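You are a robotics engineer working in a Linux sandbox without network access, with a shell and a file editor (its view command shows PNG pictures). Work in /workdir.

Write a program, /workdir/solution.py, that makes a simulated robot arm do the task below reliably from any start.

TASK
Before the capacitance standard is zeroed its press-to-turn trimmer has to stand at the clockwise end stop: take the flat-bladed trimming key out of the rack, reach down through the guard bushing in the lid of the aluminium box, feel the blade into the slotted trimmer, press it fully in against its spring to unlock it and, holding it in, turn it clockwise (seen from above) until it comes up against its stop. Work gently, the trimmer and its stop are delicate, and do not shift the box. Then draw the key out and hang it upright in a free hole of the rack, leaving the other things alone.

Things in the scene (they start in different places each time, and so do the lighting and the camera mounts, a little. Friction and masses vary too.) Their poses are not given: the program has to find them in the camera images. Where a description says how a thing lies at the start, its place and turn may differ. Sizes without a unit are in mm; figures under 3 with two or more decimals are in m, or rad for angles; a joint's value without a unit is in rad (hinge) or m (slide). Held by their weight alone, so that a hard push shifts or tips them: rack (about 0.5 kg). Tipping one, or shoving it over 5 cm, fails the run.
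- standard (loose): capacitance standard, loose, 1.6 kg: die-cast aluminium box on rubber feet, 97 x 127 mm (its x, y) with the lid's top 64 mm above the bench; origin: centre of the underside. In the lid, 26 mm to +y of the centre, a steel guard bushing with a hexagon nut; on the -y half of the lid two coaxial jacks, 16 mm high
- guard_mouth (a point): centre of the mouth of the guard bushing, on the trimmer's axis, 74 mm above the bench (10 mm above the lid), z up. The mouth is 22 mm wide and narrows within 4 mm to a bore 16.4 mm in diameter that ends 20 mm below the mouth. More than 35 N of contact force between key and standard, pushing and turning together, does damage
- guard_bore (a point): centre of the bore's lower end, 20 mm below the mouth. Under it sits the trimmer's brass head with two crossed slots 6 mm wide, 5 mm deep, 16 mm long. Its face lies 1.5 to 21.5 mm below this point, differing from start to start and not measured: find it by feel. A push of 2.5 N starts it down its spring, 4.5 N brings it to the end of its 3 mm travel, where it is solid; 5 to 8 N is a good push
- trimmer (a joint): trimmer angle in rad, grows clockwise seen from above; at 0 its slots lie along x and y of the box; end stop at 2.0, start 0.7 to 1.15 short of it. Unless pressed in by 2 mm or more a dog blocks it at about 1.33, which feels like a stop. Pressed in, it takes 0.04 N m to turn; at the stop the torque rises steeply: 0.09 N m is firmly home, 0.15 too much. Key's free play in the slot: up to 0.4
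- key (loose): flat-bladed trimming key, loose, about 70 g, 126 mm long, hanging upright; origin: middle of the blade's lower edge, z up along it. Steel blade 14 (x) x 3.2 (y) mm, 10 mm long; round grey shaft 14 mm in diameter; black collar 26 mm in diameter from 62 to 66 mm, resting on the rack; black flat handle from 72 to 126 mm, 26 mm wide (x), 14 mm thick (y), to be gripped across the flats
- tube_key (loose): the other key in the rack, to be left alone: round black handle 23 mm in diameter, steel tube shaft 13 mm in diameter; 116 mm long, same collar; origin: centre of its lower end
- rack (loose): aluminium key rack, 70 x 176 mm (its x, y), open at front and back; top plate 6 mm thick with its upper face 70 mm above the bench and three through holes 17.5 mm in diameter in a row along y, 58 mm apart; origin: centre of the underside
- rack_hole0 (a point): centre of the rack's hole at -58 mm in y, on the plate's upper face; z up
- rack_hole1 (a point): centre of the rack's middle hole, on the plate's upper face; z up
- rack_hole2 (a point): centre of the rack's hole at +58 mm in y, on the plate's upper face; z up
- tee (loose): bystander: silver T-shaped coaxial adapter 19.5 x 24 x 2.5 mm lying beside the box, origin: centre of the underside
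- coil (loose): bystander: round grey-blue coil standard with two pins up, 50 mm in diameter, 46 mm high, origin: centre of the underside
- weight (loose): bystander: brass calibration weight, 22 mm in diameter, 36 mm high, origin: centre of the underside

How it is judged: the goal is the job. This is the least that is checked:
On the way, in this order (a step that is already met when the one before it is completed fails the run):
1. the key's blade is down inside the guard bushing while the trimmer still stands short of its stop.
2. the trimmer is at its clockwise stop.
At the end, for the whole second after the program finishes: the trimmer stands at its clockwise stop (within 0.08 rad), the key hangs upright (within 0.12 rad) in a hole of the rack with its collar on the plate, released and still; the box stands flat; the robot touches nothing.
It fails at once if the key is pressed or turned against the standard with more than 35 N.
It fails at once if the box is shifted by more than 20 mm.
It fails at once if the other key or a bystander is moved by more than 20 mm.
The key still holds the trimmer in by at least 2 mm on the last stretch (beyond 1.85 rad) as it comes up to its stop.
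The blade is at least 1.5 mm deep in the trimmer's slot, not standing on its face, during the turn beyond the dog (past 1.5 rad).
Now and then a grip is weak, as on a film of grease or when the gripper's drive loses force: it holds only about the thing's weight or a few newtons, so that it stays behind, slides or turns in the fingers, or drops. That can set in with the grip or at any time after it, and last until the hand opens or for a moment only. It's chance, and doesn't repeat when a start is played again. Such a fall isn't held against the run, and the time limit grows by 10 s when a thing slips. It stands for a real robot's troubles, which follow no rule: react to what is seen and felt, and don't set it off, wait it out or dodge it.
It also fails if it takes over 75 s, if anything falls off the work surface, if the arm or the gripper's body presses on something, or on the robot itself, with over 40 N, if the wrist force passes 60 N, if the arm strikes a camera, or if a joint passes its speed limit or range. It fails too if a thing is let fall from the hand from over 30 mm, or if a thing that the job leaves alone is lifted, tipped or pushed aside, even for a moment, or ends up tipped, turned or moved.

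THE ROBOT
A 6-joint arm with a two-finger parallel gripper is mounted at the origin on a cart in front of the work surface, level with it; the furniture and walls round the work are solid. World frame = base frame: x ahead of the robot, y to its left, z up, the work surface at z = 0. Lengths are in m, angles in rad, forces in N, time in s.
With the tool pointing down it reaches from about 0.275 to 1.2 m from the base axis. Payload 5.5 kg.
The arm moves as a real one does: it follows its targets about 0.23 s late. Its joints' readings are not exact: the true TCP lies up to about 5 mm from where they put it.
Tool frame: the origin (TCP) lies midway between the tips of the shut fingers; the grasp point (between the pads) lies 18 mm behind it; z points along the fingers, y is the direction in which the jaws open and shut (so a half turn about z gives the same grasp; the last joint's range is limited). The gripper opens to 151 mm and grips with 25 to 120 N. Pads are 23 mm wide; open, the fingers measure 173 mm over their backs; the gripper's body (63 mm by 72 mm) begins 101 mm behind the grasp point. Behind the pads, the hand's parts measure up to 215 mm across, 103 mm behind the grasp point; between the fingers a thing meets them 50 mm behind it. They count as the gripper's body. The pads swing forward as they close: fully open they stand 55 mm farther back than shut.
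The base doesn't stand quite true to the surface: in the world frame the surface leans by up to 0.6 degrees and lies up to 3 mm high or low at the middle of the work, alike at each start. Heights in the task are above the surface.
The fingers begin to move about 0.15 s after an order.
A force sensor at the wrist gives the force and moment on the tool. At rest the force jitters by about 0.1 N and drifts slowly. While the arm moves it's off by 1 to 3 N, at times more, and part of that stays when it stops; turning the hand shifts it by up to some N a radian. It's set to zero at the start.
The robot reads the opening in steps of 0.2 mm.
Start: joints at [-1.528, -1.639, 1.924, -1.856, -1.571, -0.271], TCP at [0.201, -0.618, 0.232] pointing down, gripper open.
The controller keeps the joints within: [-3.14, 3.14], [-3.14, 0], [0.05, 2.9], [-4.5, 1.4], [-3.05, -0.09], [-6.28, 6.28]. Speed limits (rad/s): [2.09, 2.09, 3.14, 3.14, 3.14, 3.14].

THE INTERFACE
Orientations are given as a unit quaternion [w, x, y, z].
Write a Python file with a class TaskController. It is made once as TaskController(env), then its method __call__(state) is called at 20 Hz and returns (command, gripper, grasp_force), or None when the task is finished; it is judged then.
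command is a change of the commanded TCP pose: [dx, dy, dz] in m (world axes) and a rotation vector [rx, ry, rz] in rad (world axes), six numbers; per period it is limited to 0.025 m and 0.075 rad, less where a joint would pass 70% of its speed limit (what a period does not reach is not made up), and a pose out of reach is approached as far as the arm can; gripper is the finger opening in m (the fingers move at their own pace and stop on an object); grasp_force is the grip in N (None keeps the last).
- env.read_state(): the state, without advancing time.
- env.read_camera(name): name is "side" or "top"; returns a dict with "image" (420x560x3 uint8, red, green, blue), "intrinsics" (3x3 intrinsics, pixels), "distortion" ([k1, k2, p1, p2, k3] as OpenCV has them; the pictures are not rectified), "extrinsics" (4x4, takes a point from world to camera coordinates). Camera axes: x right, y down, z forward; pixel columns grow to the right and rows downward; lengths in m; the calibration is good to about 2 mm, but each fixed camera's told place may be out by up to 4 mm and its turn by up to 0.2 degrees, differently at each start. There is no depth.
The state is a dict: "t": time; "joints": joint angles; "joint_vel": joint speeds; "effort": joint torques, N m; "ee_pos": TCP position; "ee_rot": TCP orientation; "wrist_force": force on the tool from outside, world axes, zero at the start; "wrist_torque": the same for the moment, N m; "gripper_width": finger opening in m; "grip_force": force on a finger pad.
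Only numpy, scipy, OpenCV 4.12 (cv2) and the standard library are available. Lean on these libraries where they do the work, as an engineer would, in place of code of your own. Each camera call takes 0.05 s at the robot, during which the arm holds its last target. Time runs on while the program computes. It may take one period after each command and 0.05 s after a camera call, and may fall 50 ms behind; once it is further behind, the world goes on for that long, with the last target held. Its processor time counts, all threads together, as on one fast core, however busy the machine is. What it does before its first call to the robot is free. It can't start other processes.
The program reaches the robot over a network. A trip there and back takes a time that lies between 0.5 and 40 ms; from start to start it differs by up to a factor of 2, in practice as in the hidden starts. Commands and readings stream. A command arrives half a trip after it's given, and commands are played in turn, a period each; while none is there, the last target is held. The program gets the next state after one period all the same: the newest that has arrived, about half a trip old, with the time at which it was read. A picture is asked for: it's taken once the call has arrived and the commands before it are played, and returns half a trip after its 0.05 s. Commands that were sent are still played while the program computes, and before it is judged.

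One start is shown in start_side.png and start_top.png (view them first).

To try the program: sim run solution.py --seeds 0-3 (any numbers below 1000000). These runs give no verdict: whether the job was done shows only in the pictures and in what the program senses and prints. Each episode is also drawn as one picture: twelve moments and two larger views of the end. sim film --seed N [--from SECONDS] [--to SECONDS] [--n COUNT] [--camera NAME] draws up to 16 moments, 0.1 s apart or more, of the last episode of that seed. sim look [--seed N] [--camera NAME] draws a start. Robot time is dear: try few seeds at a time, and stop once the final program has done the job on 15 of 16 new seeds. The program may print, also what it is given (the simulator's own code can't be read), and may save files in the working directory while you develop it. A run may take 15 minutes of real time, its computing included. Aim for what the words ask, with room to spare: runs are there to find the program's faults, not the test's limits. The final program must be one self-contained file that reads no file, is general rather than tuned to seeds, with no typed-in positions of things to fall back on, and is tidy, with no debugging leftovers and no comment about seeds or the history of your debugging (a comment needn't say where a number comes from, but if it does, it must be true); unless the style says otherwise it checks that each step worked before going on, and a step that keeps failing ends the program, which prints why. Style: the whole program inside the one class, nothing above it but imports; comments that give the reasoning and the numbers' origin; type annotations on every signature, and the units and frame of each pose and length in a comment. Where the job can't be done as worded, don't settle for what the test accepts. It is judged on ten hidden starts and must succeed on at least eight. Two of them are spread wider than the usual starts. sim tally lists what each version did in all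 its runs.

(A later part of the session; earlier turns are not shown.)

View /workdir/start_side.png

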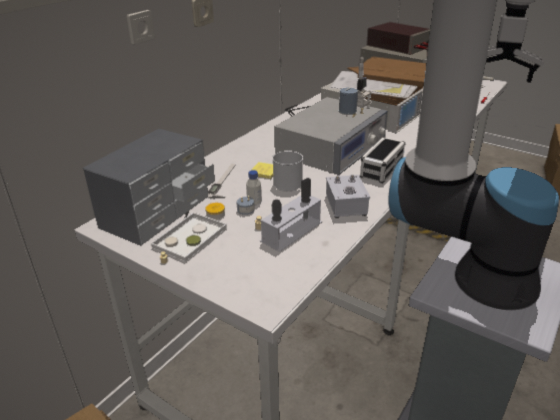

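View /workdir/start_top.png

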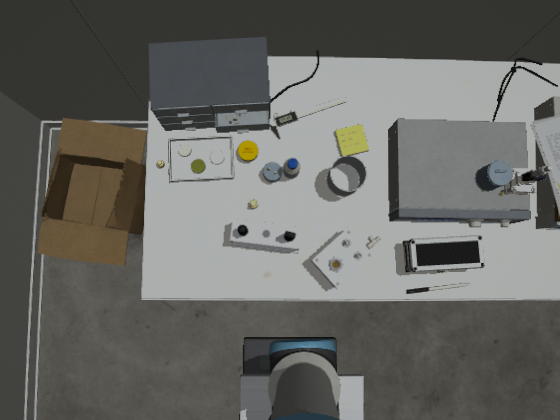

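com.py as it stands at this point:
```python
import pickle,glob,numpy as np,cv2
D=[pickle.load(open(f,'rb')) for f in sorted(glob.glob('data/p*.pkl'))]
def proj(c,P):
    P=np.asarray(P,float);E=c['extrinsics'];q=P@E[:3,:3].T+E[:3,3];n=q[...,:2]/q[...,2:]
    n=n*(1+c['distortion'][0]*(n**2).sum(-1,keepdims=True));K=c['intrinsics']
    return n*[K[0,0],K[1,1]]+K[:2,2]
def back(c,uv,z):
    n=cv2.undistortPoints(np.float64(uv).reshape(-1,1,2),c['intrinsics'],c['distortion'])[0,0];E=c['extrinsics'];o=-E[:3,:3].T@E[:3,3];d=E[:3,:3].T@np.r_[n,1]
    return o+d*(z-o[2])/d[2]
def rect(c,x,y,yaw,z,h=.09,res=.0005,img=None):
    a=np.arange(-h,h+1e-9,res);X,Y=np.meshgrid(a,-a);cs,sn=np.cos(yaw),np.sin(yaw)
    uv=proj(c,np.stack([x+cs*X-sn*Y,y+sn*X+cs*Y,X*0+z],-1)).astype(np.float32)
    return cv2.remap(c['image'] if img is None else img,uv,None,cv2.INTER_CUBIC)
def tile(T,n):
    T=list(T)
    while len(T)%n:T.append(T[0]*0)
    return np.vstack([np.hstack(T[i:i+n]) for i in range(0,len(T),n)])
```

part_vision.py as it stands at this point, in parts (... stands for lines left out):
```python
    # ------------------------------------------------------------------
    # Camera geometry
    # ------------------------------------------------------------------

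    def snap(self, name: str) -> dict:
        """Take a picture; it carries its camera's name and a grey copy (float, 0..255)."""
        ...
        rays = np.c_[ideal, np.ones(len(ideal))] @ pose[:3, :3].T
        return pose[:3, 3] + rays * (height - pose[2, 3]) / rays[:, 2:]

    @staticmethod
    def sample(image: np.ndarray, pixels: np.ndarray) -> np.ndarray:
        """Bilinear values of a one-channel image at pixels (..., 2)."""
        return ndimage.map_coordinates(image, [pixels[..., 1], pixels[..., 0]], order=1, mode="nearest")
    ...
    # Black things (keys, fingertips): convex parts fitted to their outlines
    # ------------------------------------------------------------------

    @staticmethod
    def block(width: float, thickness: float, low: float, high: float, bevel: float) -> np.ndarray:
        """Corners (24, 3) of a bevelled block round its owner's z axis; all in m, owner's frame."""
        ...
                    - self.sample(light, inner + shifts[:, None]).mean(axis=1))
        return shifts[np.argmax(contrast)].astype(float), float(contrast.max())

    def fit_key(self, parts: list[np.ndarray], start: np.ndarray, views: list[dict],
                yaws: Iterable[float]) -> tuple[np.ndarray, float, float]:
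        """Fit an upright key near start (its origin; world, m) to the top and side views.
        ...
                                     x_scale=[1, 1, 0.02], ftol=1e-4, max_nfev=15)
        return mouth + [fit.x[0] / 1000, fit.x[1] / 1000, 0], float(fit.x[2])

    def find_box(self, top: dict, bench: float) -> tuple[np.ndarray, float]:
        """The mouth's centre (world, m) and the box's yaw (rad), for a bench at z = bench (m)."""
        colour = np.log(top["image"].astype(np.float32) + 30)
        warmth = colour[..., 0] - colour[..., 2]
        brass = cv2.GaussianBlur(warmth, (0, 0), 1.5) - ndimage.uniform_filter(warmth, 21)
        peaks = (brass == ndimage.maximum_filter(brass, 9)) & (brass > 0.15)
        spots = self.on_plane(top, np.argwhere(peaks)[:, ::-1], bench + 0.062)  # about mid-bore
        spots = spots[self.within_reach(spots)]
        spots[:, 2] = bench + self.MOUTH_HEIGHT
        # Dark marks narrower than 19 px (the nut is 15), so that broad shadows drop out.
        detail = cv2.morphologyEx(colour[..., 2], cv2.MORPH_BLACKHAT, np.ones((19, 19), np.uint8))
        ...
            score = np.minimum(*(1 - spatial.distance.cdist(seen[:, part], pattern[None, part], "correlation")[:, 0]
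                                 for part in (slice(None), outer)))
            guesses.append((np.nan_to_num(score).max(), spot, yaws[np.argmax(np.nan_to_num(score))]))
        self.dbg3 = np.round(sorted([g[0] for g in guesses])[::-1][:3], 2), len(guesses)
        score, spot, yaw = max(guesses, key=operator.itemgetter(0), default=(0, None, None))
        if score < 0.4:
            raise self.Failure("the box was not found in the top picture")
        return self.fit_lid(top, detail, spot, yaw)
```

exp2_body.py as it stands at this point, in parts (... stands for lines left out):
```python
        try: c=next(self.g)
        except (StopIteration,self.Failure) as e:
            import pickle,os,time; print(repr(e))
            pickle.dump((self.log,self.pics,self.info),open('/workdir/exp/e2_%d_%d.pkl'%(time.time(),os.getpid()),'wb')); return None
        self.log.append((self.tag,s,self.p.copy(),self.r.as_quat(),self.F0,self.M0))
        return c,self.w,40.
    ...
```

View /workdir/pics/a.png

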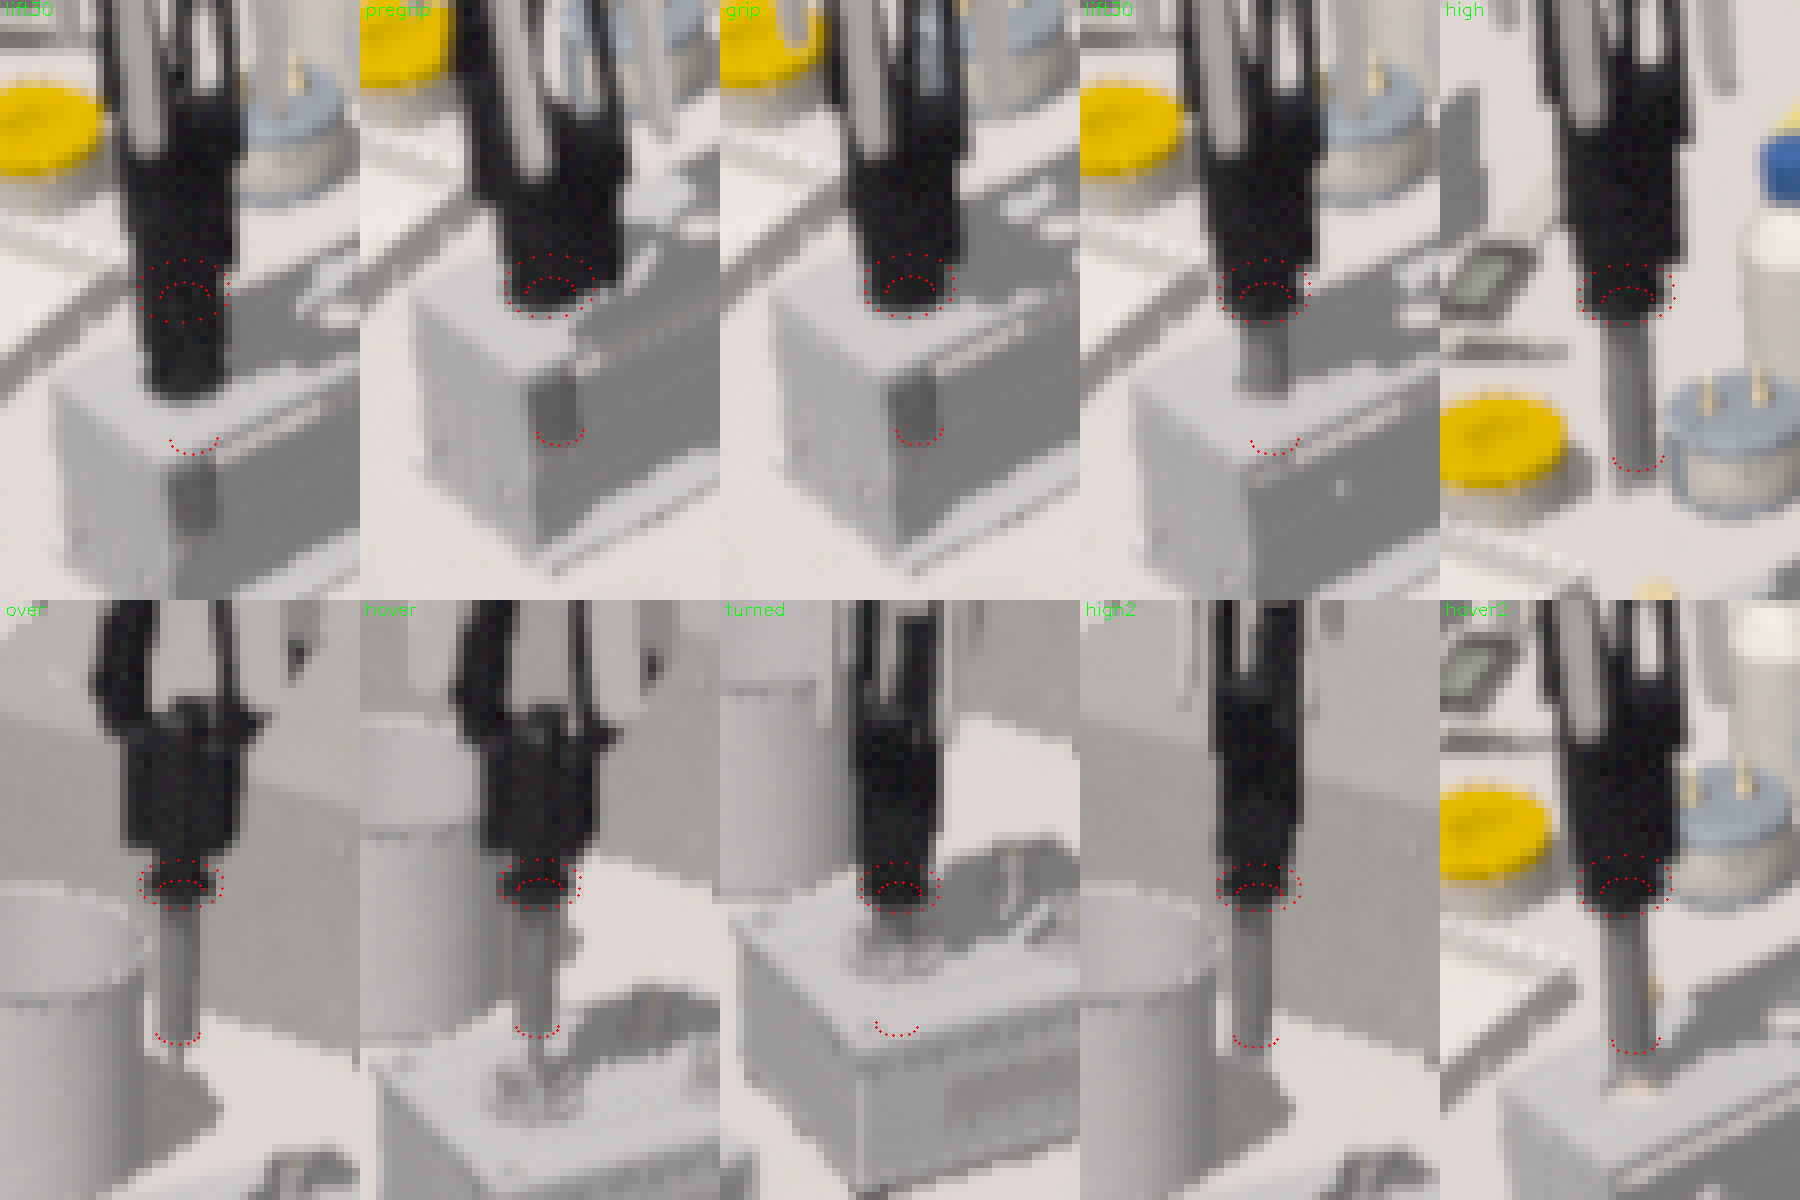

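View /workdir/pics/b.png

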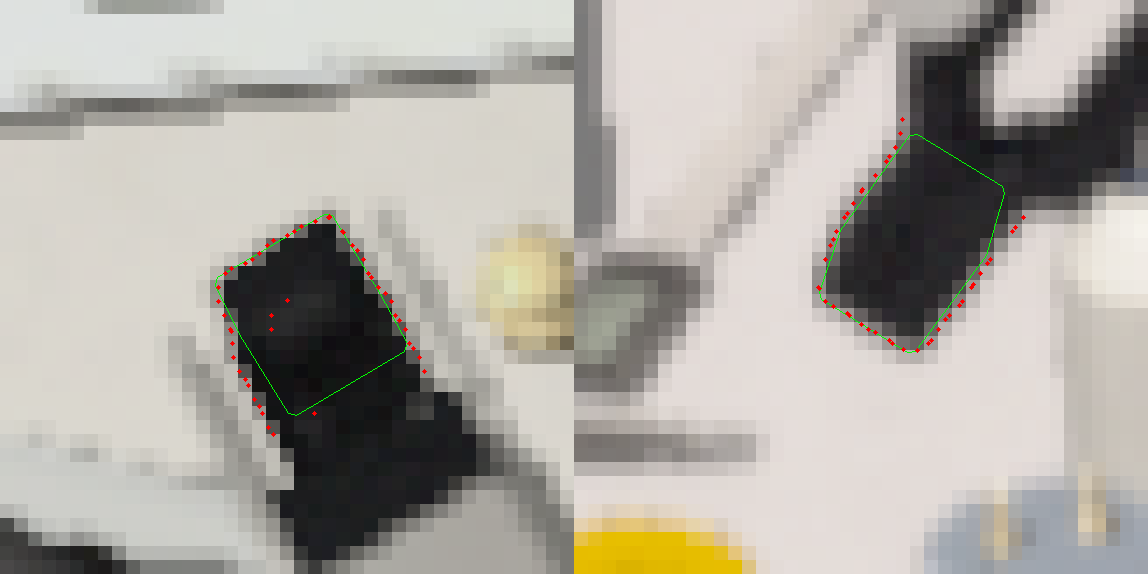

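```bash
cd /workdir; cat > p0_head.py <<'E'
from __future__ import annotations

import itertools
import operator
from collections import deque
from collections.abc import Generator, Iterator
from typing import Any

import cv2
import numpy as np
from scipy import ndimage, optimize, spatial, special
from scipy.spatial.transform import Rotation


class TaskController:
    """Turns the standard's press-to-turn trimmer to its stop and hangs the key up again.

    1. Find both keys and the box in the two cameras.
    2. Show the cameras the shut fingertips. Cameras and arm together can be 10 mm out,
       and the key has only 1.2 mm of room in the bore, so this ties them together.
    3. Take the key, feel it into the bushing, press, turn, and hang it back in its hole.

    Each step is a generator that yields one command per period. Unless noted, lengths are
    in m, angles in rad, and positions in the world frame (z up) as the arm's joints give
    it. A yaw is the anticlockwise angle, seen from above, from world x to a thing's x axis.
    """

    class Failure(Exception):
        """A step that cannot be made to work; the message says why."""

    class Dropped(Exception):
        """The key is no longer between the fingers."""

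    # From the task's description.
    PERIOD = 0.05  # s
    REACH = (0.275, 1.2)  # m from the base axis, tool pointing down
    KEY_LENGTH = 0.126  # m, key frame: z up from the blade's edge
    COLLAR_LOW = 0.062  # m, key frame: the collar's underside
    COLLAR_RADIUS = 0.013  # m
    PLATE_HEIGHT = 0.070  # m above the bench: top of the rack
    HUNG_HEIGHT = PLATE_HEIGHT - COLLAR_LOW  # m above the bench: blade of a hanging key
    HOLE_PITCH = 0.058  # m between the rack's holes
    MOUTH_HEIGHT = 0.074  # m above the bench
    MOUTH_OFFSET = 0.026  # m, box frame: the mouth's y
    DEEPEST = 0.0495  # m below the mouth: bore 20 + face 21.5 + slot 5 + travel 3 mm
    STOP_ANGLE = 2.0  # rad, the trimmer's end stop

    # Measured in top pictures of the lid: (kind, x, y, z, radius) in m, box axes, from the
    # mouth. The kinds are the bore, the nut, the jacks, their pins and the corner screws.
    LID_MARKS = (
        (0, 0, 0, -0.008, 0.009), (1, 0, 0, -0.006, 0.019),
        (2, -0.0215, -0.057, -0.005, 0.0105), (2, 0.0215, -0.057, -0.005, 0.0105),
        (3, -0.0215, -0.057, 0.004, 0.003), (3, 0.0215, -0.057, 0.004, 0.003),
        (4, -0.039, 0.028, -0.009, 0.0035), (4, 0.039, 0.028, -0.009, 0.0035),
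        (4, -0.039, -0.080, -0.009, 0.0035), (4, 0.039, -0.080, -0.009, 0.0035))
    LID_HALF = (0.044, 0.059)  # m, box frame: half the lid's size, less 4.5 mm of blurred edge

    # Choices.
    GRIP_HEIGHT = 0.078  # m, key frame: fingertips here put the pads' whole length on the flats
    GRIP_FORCE = 40.0  # N: ample for an 8 N push
    OPENING = 0.045  # m: clears the handle at any yaw and stays well off the other key
    CARRY_HEIGHT = 0.140  # m above the bench for the blade: 16 mm over the other key
    HOVER = 0.007  # m, blade above a hole: heights are known to about 3 mm
    TOUCH = 1.5  # N: under the spring's 2.5 N, over the 0.6 N of noise seen in slow moves
    PUSH = 6.5  # N: the middle of the good 5 to 8 N
    HOME_TORQUE = 0.09  # N m: "firmly home"
    # The arm gives about 1 mm per 12 N downward and per 6 N sideways (measured) and answers
    # 0.28 s late; these gains keep gain x stiffness x delay near 0.7, which does not ring.
    PUSH_GAIN = 0.0002  # m/s per N
    SIDE_GAIN = 0.0004  # m/s per N
    LEVER = 0.34  # m, tool frame: from the wrist (0.28 behind the TCP) to the key's shaft

    def __init__(self, env: Any) -> None:
        self.env = env
        self.state: dict = {}
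        self.script = self.run()
        self.target = np.zeros(3)  # commanded TCP position, world, m
        self.attitude = Rotation.identity()  # commanded tool orientation, world
        self.opening = 0.0  # commanded finger opening, m
        self.loads: deque[np.ndarray] = deque(maxlen=6)  # latest force (N) and moment (N m), world
        self.no_load = np.zeros(6)  # their reading when nothing is touched
        self.pixel_shift = {"top": np.zeros(2), "side": np.zeros(2)}  # px, true minus told
        self.grip = self.GRIP_HEIGHT  # m, key frame: where the fingertips now are
        self.bench = 0.0  # m, world z of the bench under the rack
        self.hole = np.zeros(3)  # world, m: top centre of the key's own hole in the rack
        self.hole_yaw = 0.0  # rad: the key's yaw as it hung there
        self.mouth = np.zeros(3)  # world, m: centre of the guard bushing's mouth
        self.box_yaw = 0.0  # rad
        self.first_views: list[dict] = []  # top and side pictures before anything moved
        # Convex parts of the black things, m, each in its own frame. The bevels, the tube key's
        # rounded ends and the size of the shut fingertips are read off the pictures.
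        collar = self.lathe([(self.COLLAR_RADIUS, self.COLLAR_LOW), (self.COLLAR_RADIUS, 0.066)])
        neck = self.lathe([(0.007, 0.066), (0.007, 0.074)])
        self.flat_key = [collar, neck, self.block(0.026, 0.014, 0.072, self.KEY_LENGTH, 0.002)]
        self.tube_key = [collar, neck, self.lathe([
            (0.007, 0.070), (0.0115, 0.078), (0.0115, 0.1045), (0.010, 0.110), (0.006, 0.1145), (0.002, 0.116)])]
        self.fingers = [self.block(0.025, 0.0205, -0.040, 0.0, 0.001)]
        self.finger_ends = [self.block(0.025, 0.0205, -0.012, 0.0, 0.001)]

    def __call__(self, state: dict) -> tuple[np.ndarray, float, float] | None:
        self.state = state
        self.loads.append(np.r_[state["wrist_force"], state["wrist_torque"]])
        try:
            return next(self.script), self.opening, self.GRIP_FORCE
        except StopIteration:
            self.report("done: the trimmer is at its stop and the key hangs in the rack")
        except self.Failure as why:
            self.report(f"giving up: {why}")
        return None

    def report(self, message: str) -> None:
        print(f"[{self.state['t']:5.1f} s] {message}")

E
cat > p1_job.py <<'E'
    # ------------------------------------------------------------------
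    # The job
    # ------------------------------------------------------------------

    def run(self) -> Iterator[np.ndarray]:
        """The whole job. A key that leaves the fingers is looked for and taken up again."""
        self.target = self.state["ee_pos"].copy()
        self.attitude = Rotation.from_quat(self.state["ee_rot"], scalar_first=True)
        yield from self.survey()
        key, yaw = self.hole - [0, 0, self.COLLAR_LOW], self.hole_yaw  # its origin, world, m
        home, trouble = False, None
        for _ in range(3):
            try:
                yield from self.take_key(key, yaw)
                if not (home or trouble):
                    try:
                        yield from self.enter_bushing()
                        yield from self.set_trimmer()
                        home = True
                    except self.Failure as why:
                        trouble = why  # the key still goes back to the rack
                    yield from self.draw_out()
                yield from self.hang_key()
                break
            except self.Dropped:
                self.report("the key has left the fingers")
                key, yaw = yield from self.recover_key()
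        else:
            raise self.Failure("the key keeps slipping out of the fingers")
        if trouble:
            raise trouble

    def survey(self) -> Iterator[np.ndarray]:
        """Find the key's hole and the bushing's mouth where the arm's joints would put them."""
        for attempt in range(3):
            views = self.first_views = [self.snap("top"), self.snap("side")]
            try:
                key_pixels, key_yaw = self.find_key(views)
                mouth, self.box_yaw = self.find_box(views[0])
                break
            except self.Failure:
                if attempt == 2:
                    raise
                yield from self.wait(0.2)
        mouth_pixel = self.project(views[0], mouth[None])
        # The correction is best near where it is taken, and the key needs it most: no funnel.
        yield from self.calibrate(0.7 * self.triangulate(views, key_pixels) + 0.3 * mouth)
        collar = self.triangulate(views, key_pixels)
        leftover = [pixel - self.project(view, collar) for view, pixel in zip(views, key_pixels)]
        if np.abs(leftover).max() > 1.5 or abs(collar[2] - self.PLATE_HEIGHT) > 0.015:
            raise self.Failure("the two cameras disagree about where the key is")
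        for view, error in zip(views, leftover):
            self.pixel_shift[view["name"]] += error
        self.hole, self.hole_yaw = collar, self.nearest(key_yaw, self.yaw(), np.pi)
        self.bench = collar[2] - self.PLATE_HEIGHT
        self.mouth = self.on_plane(views[0], mouth_pixel, self.bench + self.MOUTH_HEIGHT)[0]
        self.report(f"key's hole at {self.hole.round(4)} m, bushing at {self.mouth.round(4)} m")

    def calibrate(self, near: np.ndarray) -> Iterator[np.ndarray]:
        """Find each camera's pixel shift from the shut fingertips, held near a point (world, m)."""
        offsets = np.mgrid[-0.09:0.09:19j, -0.09:0.09:19j].reshape(2, -1).T
        spots = np.c_[near[:2] + offsets, np.full(len(offsets), 0.175)]  # world, m: 40 mm over the key
        # Black tips need a light background in both views. Leaning the hand brings the wrist
        # 0.23 m nearer the base, so the spot is also kept 0.52 m out from the base axis.
        light = np.min([self.sample(ndimage.minimum_filter(view["grey"], 21), self.project(view, spots))
                        / np.percentile(view["grey"], 90) for view in self.first_views], axis=0)
        merit = (np.minimum(light, 0.7) - 2 * np.linalg.norm(offsets, axis=1)
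                 - 20 * np.maximum(0.52 - np.hypot(spots[:, 0], spots[:, 1]), 0))
        arch = 0.12  # m: the first way leads over the instruments on the bench
        for _ in range(3):
            spot = spots[np.argmax(merit)]
            # A lean of 0.6 rad brings the tips out from under the wrist for the top camera; the
            # 0.3 rad off the radial sets their edges askew to the pixel grid, for sub-pixel fits.
            lean = Rotation.from_euler("yz", [-0.6, np.arctan2(spot[1], spot[0]) + 0.3])
            yield from self.move(spot, lean * self.pointing_down(-np.pi / 2), arch)
            yield from self.settle()
            shifts = {name: self.fit_fingertips(self.snap(name)) for name in self.pixel_shift}
            if all(shift is not None for shift in shifts.values()):
                self.pixel_shift = shifts
                return
            merit[np.linalg.norm(spots - spot, axis=1) < 0.04] -= 10
            arch = 0.0
        raise self.Failure("the cameras could not make out the fingertips")

    def take_key(self, key: np.ndarray, yaw: float) -> Iterator[np.ndarray]:
        """Grip the upright key (its origin: world, m; its yaw: rad) and draw it out."""
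        self.opening = self.OPENING
        attitude = self.pointing_down(self.nearest(yaw, self.yaw(), np.pi))
        yield from self.move(key + [0, 0, self.KEY_LENGTH + 0.030], attitude, 0.01)
        yield from self.wait(0.2)  # the arm catches up, so the way down is straight
        yield from self.move(key + [0, 0, self.GRIP_HEIGHT], attitude, speed=0.07)
        yield from self.tare()
        yield from self.close_on_key()
        if np.linalg.norm(key[:2] - self.hole[:2]) < 0.005:
            # Going back to the very pose that it was gripped in cancels what error is left.
            self.hole[:2], self.hole_yaw = self.target[:2], self.yaw()
        yield from self.draw_out()

    def close_on_key(self) -> Iterator[np.ndarray]:
        """Close slowly on the handle, giving way sideways so that its holder is not shoved."""
        for _ in range(3):
            for self.opening in (*np.linspace(0.030, 0.022, 3), *np.linspace(0.021, 0.010, 12), *[0.0] * 9):
                yield from self.comply()
            if not 0.010 < self.state["gripper_width"] < 0.017:  # the flats are 14 mm apart
                yield from self.release()
                raise self.Dropped
            if self.grip_is_firm():
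                self.grip = self.GRIP_HEIGHT
                return
            self.report("the grip is weak: gripping again")
            yield from self.release()
        raise self.Failure("the fingers do not build up their grip")

    def release(self) -> Iterator[np.ndarray]:
        self.opening = self.OPENING
        yield from self.wait(0.5)  # 0.15 s until the fingers start, 0.25 s on their way
        if self.state["gripper_width"] < 0.030:
            yield from self.wait(1.0)
            if self.state["gripper_width"] < 0.030:
                raise self.Failure("the fingers do not open")

    def regrip(self) -> Iterator[np.ndarray]:
        """Let go of the key, which must be resting in its holder, and take it afresh."""
        self.report("the key slips: gripping it again")
        yield from self.wait(0.3)
        self.check_grip()
        height = self.state["ee_pos"][2] - self.grip + self.GRIP_HEIGHT  # TCP, world, m
        yield from self.release()
        yield from self.move(np.r_[self.target[:2], height], self.attitude, speed=0.07)
        yield from self.settle()
        yield from self.close_on_key()
        self.check_grip()

    def draw_out(self) -> Iterator[np.ndarray]:
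        """Lift the key to carrying height, making sure that it follows while still in its holder."""
        for _ in range(3):
            start, grip = self.target[2], self.grip  # TCP z, world; key frame; m
            yield from self.rise(start + 0.004, 0.010)  # off the trimmer's spring first
            yield from self.rise(start + 0.018, 0.030)
            yield from self.wait(0.35)
            self.check_grip()
            if self.grip_is_firm() and self.grip < max(grip, self.GRIP_HEIGHT) + 0.004:
                break
            yield from self.lower(start + 0.003, 0.010)
            yield from self.halt()
            yield from self.regrip()
        else:
            raise self.Failure("the key does not come up with the fingers")
        yield from self.rise(self.mouth[2] + self.grip, 0.050)  # the blade is out of either holder
        yield from self.move(np.r_[self.target[:2], self.bench + self.CARRY_HEIGHT + self.grip], self.attitude)
        yield from self.wait(0.2)

    def carry_to(self, spot: np.ndarray, yaw: float) -> Iterator[np.ndarray]:
        """Bring the blade to hover over a hole (its top centre: world, m) at a yaw (rad)."""
        self.check_grip()
        attitude = self.pointing_down(yaw)
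        yield from self.move(np.r_[spot[:2], self.bench + self.CARRY_HEIGHT + self.grip], attitude)
        yield from self.wait(0.3)
        self.check_grip()  # a key that had slid down would strike the rim
        yield from self.move(spot + [0, 0, self.HOVER + self.grip], attitude, speed=0.10)
        yield from self.tare()

    def enter(self, spot: np.ndarray, stride: float) -> Iterator[np.ndarray]:
        """Feel the hovering key 16 mm into a hole (top centre: world, m), its shaft's edge too.

        If it stands on the rim, try round about in strides (m), first along the blade: that
        is the way the key can shift between the pads.
        """
        centre = self.target[:2].copy()
        for along, across in ((0, 0), (1, 0), (-1, 0), (0, 1), (0, -1), (2, 0), (-2, 0),
                              (1, 1), (-1, -1), (1, -1), (-1, 1), (3, 0), (-3, 0)):
            place = centre + self.attitude.apply([along * stride, across * stride, 0])[:2]
            yield from self.move(np.r_[place, self.target[2]], self.attitude)
            # At 5 mm/s the arm's delay lets the force on a rim grow to about 12 N at most.
            if (yield from self.feed(spot[2] + self.grip - 0.016, 0.005)):
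                return
            self.report("the key stands on the rim: trying beside it")
            yield from self.move(self.target + [0, 0, 0.0015], self.attitude)
            self.check_grip()
        raise self.Failure("the key does not go into the hole")

    def enter_bushing(self) -> Iterator[np.ndarray]:
        """Bring the key down the bushing, its blade just behind the slots' earliest start."""
        # The trimmer starts at 0.85 to 1.3 rad, so from 0.8 a slot always lies ahead. The slots
        # are crossed: take the one that splits the wrist's turning evenly between both ways.
        self.box_yaw = self.nearest(self.box_yaw, self.hole_yaw + 1.5, np.pi / 2)
        yield from self.carry_to(self.mouth, self.box_yaw - 0.8)
        yield from self.enter(self.mouth, 0.004)  # the funnel catches the blade from 4 mm off

    def set_trimmer(self) -> Iterator[np.ndarray]:
        """Press and turn, pressing again whenever the push fades, until the trimmer is home."""
        for _ in range(7):
            if not (yield from self.press()):
                yield from self.regrip()
                continue
            outcome = yield from self.turn()
            angle = self.blade_angle()
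            if outcome == "sank":  # into the slot, or the key slid: pressing again shows which
                continue
            if outcome == "missed":
                self.report("the blade found no slot: starting the turn again")
                yield from self.rise(self.target[2] + 0.010, 0.015)
                yield from self.move(self.target, self.pointing_down(self.box_yaw - 0.6))
                continue
            # Back off into the slot's free play: 0.1 rad unwinds the torque, 0.1 frees the blade.
            for _ in range(12):
                yield from self.comply(turn=0.2 / 12)
            yield from self.wait(0.2)
            # The dog feels like the stop, but would be met 0.67 rad earlier.
            if outcome == "stopped" and angle > self.STOP_ANGLE:
                self.report(f"the trimmer is home, with the blade at {angle:.2f} rad")
                return
            yield from self.regrip()
        raise self.Failure("the trimmer could not be pressed in and turned to its stop")

    def press(self) -> Generator[np.ndarray, None, bool]:
        """Find the trimmer by feel and press it solid; False if the key gives way instead."""
        floor = self.mouth[2] + self.grip - self.DEEPEST - 0.006  # TCP z, world, m
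        # At 7 mm/s the arm runs on for 2 mm, which the spring's 3 mm take up.
        if not (yield from self.lower(floor, 0.007)):
            yield from self.wait(0.2)
            if self.push() < self.TOUCH:
                return False
        if not self.grip_is_firm() or self.grip > self.GRIP_HEIGHT + 0.010:
            yield from self.halt()
            return False
        touched = self.state["ee_pos"][2]  # TCP z, world, m
        while self.target[2] > touched - 0.0024 and self.push() < 4.0:
            yield from self.comply(climb=-0.004 * self.PERIOD)
        for _ in range(100):
            if self.push(4) > self.PUSH - 0.8:  # well past the spring's 4.5 N: it is solid
                return True
            if self.target[2] < touched - 0.009 or not self.grip_is_firm():
                break  # farther than the slot's 5 mm and the spring's 3 mm together
            # Free of the trimmer, the blade has just dropped from its face into a slot.
            speed = 0.004 if self.push(2) < self.TOUCH else self.PUSH_GAIN * (self.PUSH + 0.5 - self.push(2))
            yield from self.comply(climb=-speed * self.PERIOD)
        return False

    def turn(self) -> Generator[np.ndarray, None, str]:
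        """Turn clockwise, holding the trimmer in, until something happens; say what.

        "stopped": the torque rose to the home value. "sank": the push faded.
        "weak": the fingers lost their force. "missed": turned far past the stop's place.
        """
        solid = self.target[2]  # TCP z, world, m
        outcome = "missed"
        while self.blade_angle() < self.STOP_ANGLE + 0.6:
            push, torque = self.push(3), self.load(3)[5]
            if not self.grip_is_firm():
                outcome = "weak"
                break
            if push < 4.0 or self.push() < 2.5:  # the spring gives 3.8 N at the 2 mm that unlock
                outcome = "sank"
                break
            if torque >= self.HOME_TORQUE:
                outcome = "stopped"
                break
            # The stop winds the torque up by 0.9 N m per rad (measured). Near it, and at any
            # resistance, the speed falls with the torque still to go, so that it does not overshoot.
            careful = self.blade_angle() > self.STOP_ANGLE or torque > 0.065
            rate = min(2.2 * (self.HOME_TORQUE + 0.012 - torque), 0.13) if careful else 0.3  # rad/s
            # Turning shifts the force reading, so the hand never backs off from where it was solid.
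            excess = push - np.clip(push, self.PUSH - 0.7, self.PUSH + 0.7)
            climb = min(self.PUSH_GAIN * excess * self.PERIOD, solid + 0.0001 - self.target[2])
            yield from self.comply(climb=climb, turn=-rate * self.PERIOD)
        # Cancel the turning that the arm has not yet caught up with.
        yield from self.step(self.target, self.pointing_down(self.box_yaw - self.blade_angle()))
        return outcome

    def hang_key(self) -> Iterator[np.ndarray]:
        """Lower the key into its hole until the collar rests on the plate, let go and look."""
        yield from self.carry_to(self.hole, self.hole_yaw)
        yield from self.enter(self.hole, 0.002)  # the shaft has 1.75 mm of room each way
        self.check_grip()
        seated = self.hole[2] - self.COLLAR_LOW + self.grip  # TCP z, world, m
        if not (yield from self.lower(seated + 0.006, 0.018)):
            yield from self.lower(seated - 0.006, 0.003)
        yield from self.halt()
        yield from self.wait(0.2)
        self.check_grip()
        if self.state["ee_pos"][2] - self.grip > self.hole[2] - self.COLLAR_LOW + 0.008:
            raise self.Failure("the key sticks before its collar reaches the plate")
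        yield from self.release()
        yield from self.move(self.target + [0, 0, 0.11], self.attitude, speed=0.12)
        yield from self.wait(0.4)
        side = self.snap("side")
        shift, contrast = self.black_shift(side, self.outlines(
            side, self.flat_key, self.hole - [0, 0, self.COLLAR_LOW], Rotation.from_euler("z", self.hole_yaw)), 5)
        if np.abs(shift).max() > 2 or contrast < 0.3:
            raise self.Dropped

    def recover_key(self) -> Generator[np.ndarray, None, tuple[np.ndarray, float]]:
        """Clear the cameras' view and find the key again: its origin (world, m) and yaw (rad)."""
        self.opening = self.OPENING
        yield from self.move(np.r_[self.target[:2], self.bench + 0.26], self.attitude)
        aside = Rotation.from_euler("z", np.arctan2(self.mouth[1], self.mouth[0]) - 0.6)
        yield from self.move(aside.apply([0.45, 0, self.bench + 0.30]), self.attitude)
        yield from self.wait(0.4)
        views = [self.snap("top"), self.snap("side")]
        # Most likely it has dropped back down the hole that it came from.
        for origin in (self.hole - [0, 0, self.COLLAR_LOW], self.mouth - [0, 0, 0.036]):
            pixels, yaw, misfit = self.fit_key(self.flat_key, origin, views, (0.0, 1.05, 2.1))
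            collar = self.triangulate(views, pixels)
            if misfit < 0.45 and np.linalg.norm(collar[:2] - origin[:2]) < 0.007:
                return collar - [0, 0, self.COLLAR_LOW], yaw
        raise self.Failure("the key fell and stands neither in its hole nor in the bushing")

    # ------------------------------------------------------------------
    # What the hand feels and holds
    # ------------------------------------------------------------------

    def load(self, count: int = 1) -> np.ndarray:
        """Contact force (N) and moment (N m) on the tool, world axes, over the last readings."""
        return np.mean(list(self.loads)[-count:], axis=0) - self.no_load

    def push(self, count: int = 1) -> float:
        """How hard the hand presses down, N, over the last readings."""
        return float(self.load(count)[2])

    def tare(self) -> Iterator[np.ndarray]:
        """Zero the wrist sensor at rest and in free air: each move leaves it a little off."""
        yield from self.settle()
        yield from self.wait(0.3)
        self.no_load = np.mean(self.loads, axis=0)

    def grip_is_firm(self) -> bool:
        return self.state["grip_force"] > 0.5 * self.GRIP_FORCE

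    def check_grip(self) -> None:
        """Make sure that the key is still held, and follow it if it has slid in the fingers."""
        if self.state["gripper_width"] < 0.008:
            raise self.Dropped
        seen = self.see_grip(self.snap("side"))
        if seen is not None and abs(seen - self.grip) > 0.004:  # 4 mm: 1.5 px in the picture
            self.report(f"the key has slid {1000 * (seen - self.grip):+.0f} mm in the fingers")
            self.grip = seen

    def yaw(self) -> float:
        """The commanded tool's yaw, rad."""
        axis = self.attitude.apply([1, 0, 0])
        return float(np.arctan2(axis[1], axis[0]))

    def blade_angle(self) -> float:
        """The blade's measured angle on the trimmer's scale: clockwise from the box's axes, rad."""
        axis = Rotation.from_quat(self.state["ee_rot"], scalar_first=True).apply([1, 0, 0])
        return self.nearest(self.box_yaw - np.arctan2(axis[1], axis[0]), 1.5, 2 * np.pi)

    @staticmethod
    def nearest(angle: float, to: float, period: float) -> float:
        """The angle plus whole periods that comes nearest to another; all in rad."""
        return float(angle - period * np.round((angle - to) / period))

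    # ------------------------------------------------------------------
    # Motion
    # ------------------------------------------------------------------

    @staticmethod
    def pointing_down(yaw: float) -> Rotation:
        """The tool's orientation (world) with the fingers down and its x axis at a yaw (rad)."""
        return Rotation.from_euler("xz", [np.pi, yaw])

    def step(self, position: np.ndarray, attitude: Rotation) -> Iterator[np.ndarray]:
        """Command a nearby TCP pose (world, m) for one period."""
        command = np.r_[position - self.target, (attitude * self.attitude.inv()).as_rotvec()]
        self.target, self.attitude = np.array(position, float), attitude
        for limit, part in ((0.025, command[:3]), (0.075, command[3:])):  # the controller's, m and rad
            if np.linalg.norm(part) > limit:
                yield command / 2
                yield command / 2
                return
        yield command

    def wait(self, seconds: float) -> Iterator[np.ndarray]:
        for _ in range(round(seconds / self.PERIOD)):
            yield np.zeros(6)

    def move(self, position: np.ndarray, attitude: Rotation, arch: float = 0.0,
             speed: float = 0.28) -> Iterator[np.ndarray]:
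        """Go smoothly through free air to a TCP pose (world, m), arching upward by arch (m).

        The speed (m/s) is the mean; the peaks, 1.5 times that, stay within the controller's limits.
        """
        start, initial = self.target, self.attitude
        way, turn = position - start, (attitude * initial.inv()).as_rotvec()
        length = np.linalg.norm(way)
        seconds = max(length / speed, np.linalg.norm(turn) / 0.9, np.sqrt(6 * length / 1.0))  # 1 m/s^2
        for time in np.linspace(0, 1, int(seconds / self.PERIOD) + 2)[1:]:
            if np.linalg.norm(self.load(2)[:3]) > 18:  # N: far over the 3 N that moving causes
                yield from self.halt()
                raise self.Failure("the hand ran into something")
            part = time * time * (3 - 2 * time)
            yield from self.step(start + part * way + [0, 0, arch * np.sin(np.pi * part)],
                                 Rotation.from_rotvec(part * turn) * initial)

    def settle(self) -> Iterator[np.ndarray]:
        """Wait in free air until the arm has arrived, making up for what a speed limit cut off."""
        goal, attitude = self.target, self.attitude
        for _ in range(3):
            for _ in range(20):
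                actual = Rotation.from_quat(self.state["ee_rot"], scalar_first=True)
                if (np.linalg.norm(self.state["ee_pos"] - goal) < 0.0003
                        and (actual * attitude.inv()).magnitude() < 0.003):
                    return
                yield np.zeros(6)
            self.target, self.attitude = self.state["ee_pos"].copy(), actual
            yield from self.move(goal, attitude)
        raise self.Failure("the arm does not reach its target")

    def comply(self, climb: float = 0.0, turn: float = 0.0) -> Iterator[np.ndarray]:
        """One period of climbing (m, world z) and turning (rad, yaw), giving way sideways.

        The side force comes from the moment, which over this lever is ten times as quiet.
        """
        moment = self.load()[3:]
        force = np.array([-moment[1], moment[0]]) / self.LEVER  # N, world x and y
        size = np.linalg.norm(force)
        speed = np.clip(self.SIDE_GAIN * (size - 0.2), 0, 0.003)  # 0.2 N: an off-centre push's share
        give = force / max(size, 1e-9) * speed * self.PERIOD
        yield from self.step(self.target + [*give, climb], Rotation.from_euler("z", turn) * self.attitude)

    def halt(self) -> Iterator[np.ndarray]:
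        """Cancel the descent that the arm has not yet caught up with."""
        yield from self.step(np.r_[self.target[:2], max(self.target[2], self.state["ee_pos"][2])], self.attitude)

    def rise(self, height: float, speed: float) -> Iterator[np.ndarray]:
        """Raise the TCP to a height (world, m) at a speed (m/s), giving way sideways."""
        while self.target[2] < height:
            yield from self.comply(climb=speed * self.PERIOD)

    def lower(self, floor: float, speed: float) -> Generator[np.ndarray, None, bool]:
        """Lower the TCP towards a height (world, m) at a speed (m/s); True as soon as it touches."""
        while self.target[2] > floor:
            if self.push() > self.TOUCH + 60 * max(speed - 0.008, 0):  # faster moves are noisier
                return True
            if self.state["gripper_width"] < 0.008:
                raise self.Dropped
            yield from self.comply(climb=-speed * self.PERIOD)
        return False

    def feed(self, floor: float, speed: float) -> Generator[np.ndarray, None, bool]:
        """Like lower(), but lean on what is touched so as to slide down a funnel; False if stuck."""
        while (yield from self.lower(floor, speed)):
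            yield from self.halt()
            yield from self.wait(0.2)
            height = self.state["ee_pos"][2]  # world, m
            for _ in range(16):
                yield from self.comply(climb=self.PUSH_GAIN * (self.push() - 4.0) * self.PERIOD)
            if height - self.state["ee_pos"][2] < 0.0002 and self.push(3) > self.TOUCH:
                return False
            if self.push() > self.TOUCH:
                yield from self.comply(climb=0.0003)
                yield from self.wait(0.25)
        return True

E
python3 - <<'E'
s=open('part_vision.py').read()
a=s.index("    def fit_key("); b=s.index("    # ------------------------------------------------------------------\n    # The box")
s=s[:a]+'''    def fit_fingertips(self, view: dict) -> np.ndarray | None:
        """How far (px) the shut fingertips appear from where the joints put them, if clearly seen."""
        pose = self.state["ee_pos"], Rotation.from_quat(self.state["ee_rot"], scalar_first=True)
        fingers, ends = self.outlines(view, self.fingers, *pose), self.outlines(view, self.finger_ends, *pose)
        shift, contrast = self.black_shift(view, fingers, 8, ends)  # 8 px: 18 mm, more than all errors
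        edges = self.black_edges(view, [ends[0] + shift], 2.0)

        def misfit(x: np.ndarray) -> np.ndarray:
            return self.outside_by(fingers, edges - x)

        if contrast < 0.3 or len(edges) < 20:
            return None
        fit = optimize.least_squares(misfit, shift, loss="cauchy", f_scale=0.5)
        return fit.x if np.mean(np.abs(fit.fun) < 0.6) > 0.6 else None

    def fit_key(self, parts: list[np.ndarray], origin: np.ndarray, views: list[dict],
                yaws: tuple[float, ...]) -> tuple[np.ndarray, float, float]:
        """Fit an upright key near an origin (world, m) in both views, starting from some yaws (rad).

        Returns the pixels (2, 2) of the centre of its collar's underside, its yaw (rad) and the
        misfit, from 0 (all edges on the outline) to 1. Each view may shift on its own.
        """
        envelope = [self.lathe([(0.015, self.COLLAR_LOW), (0.015, self.KEY_LENGTH)])]
        upright = Rotation.identity()
        shifts = np.array([self.black_shift(view, self.outlines(view, parts, origin, upright), reach)[0]
                           for view, reach in zip(views, (3, 8))])
        edges = [self.black_edges(view, [self.outlines(view, envelope, origin, upright)[0] + shift], 2.0)
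                 for view, shift in zip(views, shifts)]
        collar = np.array([self.project(view, origin + [0, 0, self.COLLAR_LOW]) for view in views])

        def misfit(x: np.ndarray) -> np.ndarray:
            """Distances in px for x = (yaw in rad, the top and the side view's shift in px)."""
            return np.concatenate([
                self.outside_by(self.outlines(view, parts, origin, Rotation.from_euler("z", x[0])), points - shift)
                for view, points, shift in zip(views, edges, x[1:].reshape(2, 2))])

        if min(map(len, edges)) < 10:
            return collar, 0.0, 1.0
        fit = min((optimize.least_squares(misfit, [yaw, *shifts.ravel()], loss="cauchy", f_scale=0.5,
                                          x_scale=[0.3, 1, 1, 1, 1], ftol=2e-3, max_nfev=15)
                   for yaw in yaws), key=operator.attrgetter("cost"))
        return collar + fit.x[1:].reshape(2, 2), float(fit.x[0]), float(np.mean(np.minimum(fit.fun ** 2, 1)))

    def find_key(self, views: list[dict]) -> tuple[np.ndarray, float]:
        """The hanging flat key in the top and side views: its collar's pixels (2, 2) and yaw (rad)."""
        top, side = views
        blackness = []
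        for view, size in ((top, 7), (side, 5)):
            # Dark against its surroundings, narrower than 21 px and wider than a cable.
            dent = cv2.morphologyEx(np.log(view["grey"] + 30), cv2.MORPH_BLACKHAT, np.ones((21, 21), np.uint8))
            disc = cv2.getStructuringElement(cv2.MORPH_ELLIPSE, (size, size))
            blackness.append(cv2.GaussianBlur(cv2.morphologyEx(dent, cv2.MORPH_OPEN, disc), (0, 0), 2))
        peaks = (blackness[0] == ndimage.maximum_filter(blackness[0], 11)) & (blackness[0] > 0.2)
        middle = 0.085  # m, key frame: about the middle of the black parts
        spots = self.on_plane(top, np.argwhere(peaks)[:, ::-1], self.HUNG_HEIGHT + middle)
        beside = self.sample(ndimage.maximum_filter(blackness[1], 11), self.project(side, spots))
        score = np.minimum(blackness[0][peaks], beside) * self.within_reach(spots)
        origins = [spots[i] - [0, 0, middle] for i in np.argsort(-score)[:10] if score[i] > 0.15]
        # The two keys hang one or two hole pitches apart; the better way round tells which is which.
        pairs = [(i, j) for i, j in itertools.permutations(range(len(origins)), 2) if any(
            abs(np.linalg.norm(origins[i] - origins[j]) - n * self.HOLE_PITCH) < 0.010 for n in (1, 2))]
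        flat = {i: self.fit_key(self.flat_key, origins[i], views, (0.0, 1.05, 2.1)) for i in dict(pairs)}
        tube = {i: self.fit_key(self.tube_key, origins[i], views, (0.0,)) for i in dict(pairs)}
        misfits = [flat[i][2] + tube[j][2] for i, j in pairs]
        if min(misfits, default=2) > 0.9:  # real pairs score up to 0.6, clutter over 1
            raise self.Failure("the two keys were not found in the pictures")
        return flat[pairs[int(np.argmin(misfits))][0]][:2]

    def see_grip(self, side: dict) -> float | None:
        """Where the fingertips are on the held key (m, key frame), or None if it does not show.

        Fingers, handle and collar make one black column. It ends where the steel shaft
        comes out from under the collar's rim, on the side that faces the camera.
        """
        tcp = self.state["ee_pos"]
        facing = (np.linalg.inv(side["extrinsics"])[:3, 3] - tcp) * [1, 1, 0]
        facing /= np.linalg.norm(facing)
        drops = np.arange(-0.010, 0.070, 0.0005)  # m below the TCP
        line = tcp + self.COLLAR_RADIUS * facing - np.outer(drops, [0, 0, 1])
        profile = np.mean([self.sample(side["grey"], self.project(side, line + across * np.cross(facing, [0, 0, 1])))
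                           for across in (-0.002, 0, 0.002)], axis=0)
        black = np.median(profile[drops < 0])
        light = profile > black + 0.12 * (np.percentile(side["grey"], 90) - black)
        ends = np.flatnonzero(ndimage.minimum_filter1d(light, 12, origin=-6))  # light for the next 6 mm
        self.dbg = profile
        if not len(ends) or drops[ends[0]] < 0:
            return None
        return float(self.COLLAR_LOW + drops[ends[0]] + 0.001)  # blur lightens the black 1 mm early

'''+s[b:]
s=s.replace('''    @staticmethod
    def sample(''','''    def triangulate(self, views: list[dict], pixels: np.ndarray) -> np.ndarray:
        """The world point (m) that is seen at one pixel in each view."""
        def misfit(point: np.ndarray) -> np.ndarray:
            return np.concatenate([self.project(view, point) - pixel for view, pixel in zip(views, pixels)])

        return optimize.least_squares(misfit, self.on_plane(views[0], pixels[:1], self.PLATE_HEIGHT)[0]).x

    @staticmethod
    def sample(''')
s=s.replace('''def find_box(self, top: dict, bench: float)''','def find_box(self, top: dict)').replace(", for a bench at z = bench (m).",", taking the bench at z = 0.").replace("bench + 0.062)  # about mid-bore","0.062)  # m: about mid-bore").replace("bench + self.MOUTH_HEIGHT","self.MOUTH_HEIGHT")
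s=s.replace("        self.dbg3 = np.round(sorted([g[0] for g in guesses])[::-1][:3], 2), len(guesses)\n","").replace("if score < 0.4:","if score < 0.5:  # the lid scores 0.7 and more, clutter under 0.5")
open('p2_vision.py','w').write(s)
E
cat > devtail.py <<'E'

import pickle, os, time as _t
_Base=TaskController
class TaskController(_Base):
    def __init__(s,env):
        super().__init__(env); s.log=[]; s.pics=[]; s.grips=[]
    def snap(s,n):
        v=super().snap(n); s.pics.append((s.state['t'],s.state,{k:x for k,x in v.items() if k!='grey'},s.stack())); return v
    def see_grip(s,v):
        g=super().see_grip(v); s.grips.append((round(s.state['t'],1),None if g is None else round(g*1e3,1))); return g
    def stack(s):
        g=s.script;n=[]
        while g is not None and hasattr(g,'gi_yieldfrom'): n.append(g.__name__); g=g.gi_yieldfrom
        return n
    def meddle(s,out): return out
    def __call__(s,st):
        out=super().__call__(st)
        n=[x for x in s.stack() if x not in('run','step','comply','wait','settle','move','halt')]
        s.log.append((n[-1] if n else '',st,s.target.copy(),s.attitude.as_quat(),s.no_load[:3].copy(),s.no_load[3:].copy()))
        if out is None or st['t']>74.5 and not hasattr(s,'saved'):
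            s.saved=1
            fn='/workdir/exp/e2_%d_%d.pkl'%(_t.time(),os.getpid())
            pickle.dump((s.log,s.pics,dict(shift=s.pixel_shift,hole=s.hole,mouth=s.mouth,by=s.box_yaw)),open(fn,'wb'))
            L=[l for l in s.log if l[0]=='turn']
            lat={}
            for l in s.log:
                if l[0] in('lower','feed','press','turn','close_on_key','rise'):
                    m=l[1]['wrist_torque']-l[5]; lat[l[0]]=round(max(lat.get(l[0],0),float(np.hypot(m[0],m[1]))/.34),1)
            print(fn,'grips',[g[1] for g in s.grips],'lat',lat,{k:v.round(1).tolist() for k,v in s.pixel_shift.items()})
            if L:
                mz=np.convolve([l[1]['wrist_torque'][2]-l[5][2] for l in s.log if l[1]['t']>L[0][1]['t'] and l[1]['t']<L[-1][1]['t']+1],np.ones(3)/3,'valid'); f=np.array([l[1]['wrist_force'][2]-l[4][2] for l in L])
                print('maxMz %.3f'%mz.max(),'F',np.percentile(f,[2,50,98]).round(1),'xy-mouth',((L[-1][2]-s.mouth)*1e3).round(1))
        return out if out is None else s.meddle(out)
E
cat > build.sh <<'E'
cat p0_head.py p1_job.py p2_vision.py | grep -v 'self.dbg' > solution.py
cat solution.py devtail.py > dev.py
E
sh build.sh; cat > t2.py <<'E'
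from com import *
import time
from solution import TaskController as TC
class Env:
    def __init__(s,d):s.d=d
    def read_camera(s,n):return s.d[n][0]
for k,d in enumerate(D):
    c=TC(Env(d));V=[c.snap('top'),c.snap('side')];t=time.process_time();rec=[]
    o=c.fit_key
    def fk(*a):
        r=o(*a);rec.append(round(r[2],2));return r
    c.fit_key=fk
    p,y=c.find_key(V);m,by=c.find_box(V[0]);n=len(rec)//2
    print(k,c.triangulate(V,p).round(4),round(y%np.pi,2),m.round(4),round(by,2),round(time.process_time()-t,2),rec[:n],rec[n:])
E
python3 t2.py
```

```text
0 [0.5185 0.2747 0.0603] 1.44 [0.6328 0.0207 0.074 ] 5.21 0.59 [0.18, 0.33, 0.52, 0.55, 0.56] [0.52, 0.22, 0.63, 0.55, 0.63]
1 [0.4824 0.1608 0.0741] 1.5 [0.5366 0.0112 0.074 ] 4.54 0.73 [0.38, 0.24, 0.41, 0.65, 0.55, 0.65, 0.53, 1.0] [0.31, 0.46, 0.62, 0.68, 0.54, 0.74, 0.58, 0.58]
2 [0.5578 0.284  0.0647] 1.06 [0.5208 0.0194 0.074 ] 5.75 0.73 [0.39, 0.26, 0.52, 0.43, 0.43, 0.63, 0.63] [0.19, 0.6, 0.55, 0.47, 0.64, 0.66, 0.66]
3 [0.5381 0.3319 0.0706] 1.38 [ 0.4777 -0.1512  0.074 ] 4.1 0.8 [0.15, 0.33, 0.42, 0.48, 1.0, 0.54, 1.0, 0.6, 0.52] [0.55, 0.13, 0.57, 0.52, 1.0, 0.55, 0.62, 0.65, 0.54]
4 [0.4677 0.3481 0.0702] 1.03 [0.4693 0.0591 0.074 ] 0.01 0.7 [0.21, 0.37, 0.5, 0.61, 0.47, 0.66, 0.58] [0.55, 0.25, 0.55, 0.55, 0.53, 0.63, 0.63]
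5 [0.5316 0.159  0.0678] 1.4 [ 0.4264 -0.0101  0.074 ] 2.29 0.72 [0.13, 0.34, 0.48, 0.67, 0.46, 0.57, 0.66] [0.45, 0.29, 0.56, 0.68, 0.56, 0.69, 0.67]
6 [0.5261 0.3071 0.0688] 1.76 [0.4754 0.0216 0.074 ] 5.49 0.53 [0.09, 0.38, 0.58, 0.54] [0.36, 0.12, 0.64, 0.58]
7 [0.5404 0.1317 0.069 ] 1.68 [ 0.5728 -0.0322  0.074 ] 3.95 0.33 [0.17, 0.3, 1.0, 1.0] [0.4, 0.21, 0.58, 0.55]
8 [0.4273 0.245  0.0764] 1.24 [0.5604 0.0148 0.074 ] 3.87 0.8 [0.16, 0.32, 0.51, 0.56, 0.49, 0.52, 0.66] [0.53, 0.19, 0.53, 0.62, 0.58, 0.54, 0.67]
9 [0.4274 0.2166 0.0611] 1.49 [ 0.4566 -0.0934  0.074 ] 2.05 0.45 [0.46, 0.23, 0.65, 0.59] [0.32, 0.47, 0.7, 0.58]
10 [0.4524 0.0626 0.0655] 1.69 [ 0.4393 -0.1095  0.074 ] 0.58 0.54 [0.5, 0.13, 0.32, 0.69, 0.66] [0.56, 0.32, 0.22, 0.67, 0.69]
11 [0.4407 0.1246 0.0748] 1.34 [ 0.5213 -0.1254  0.074 ] 4.71 0.3 [0.16, 0.35] [0.44, 0.23]
12 [0.4529 0.1129 0.0706] 1.44 [ 0.4389 -0.0308  0.074 ] 0.9 0.53 [0.2, 0.31, 0.52, 0.55] [0.48, 0.14, 0.56, 1.0]
13 [0.4606 0.1023 0.0689] 1.55 [ 0.4571 -0.1822  0.074 ] 2.48 0.35 [0.13, 0.28, 1.0, 1.0, 0.6] [0.35, 0.11, 0.54, 0.61, 0.59]
14 [0.4318 0.2588 0.0727] 1.41 [ 0.5278 -0.0097  0.074 ] 3.01 0.67 [0.43, 0.21, 0.63, 0.58, 1.0, 0.49, 1.0, 0.51] [0.21, 0.5, 0.66, 0.57, 0.6, 0.57, 0.59, 0.53]
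15 [0.4592 0.0673 0.0678] 1.69 [ 0.4725 -0.0859  0.074 ] 2.14 0.62 [0.24, 0.59, 0.54, 0.33, 0.55] [0.47, 0.59, 0.58, 0.17, 0.67]
```

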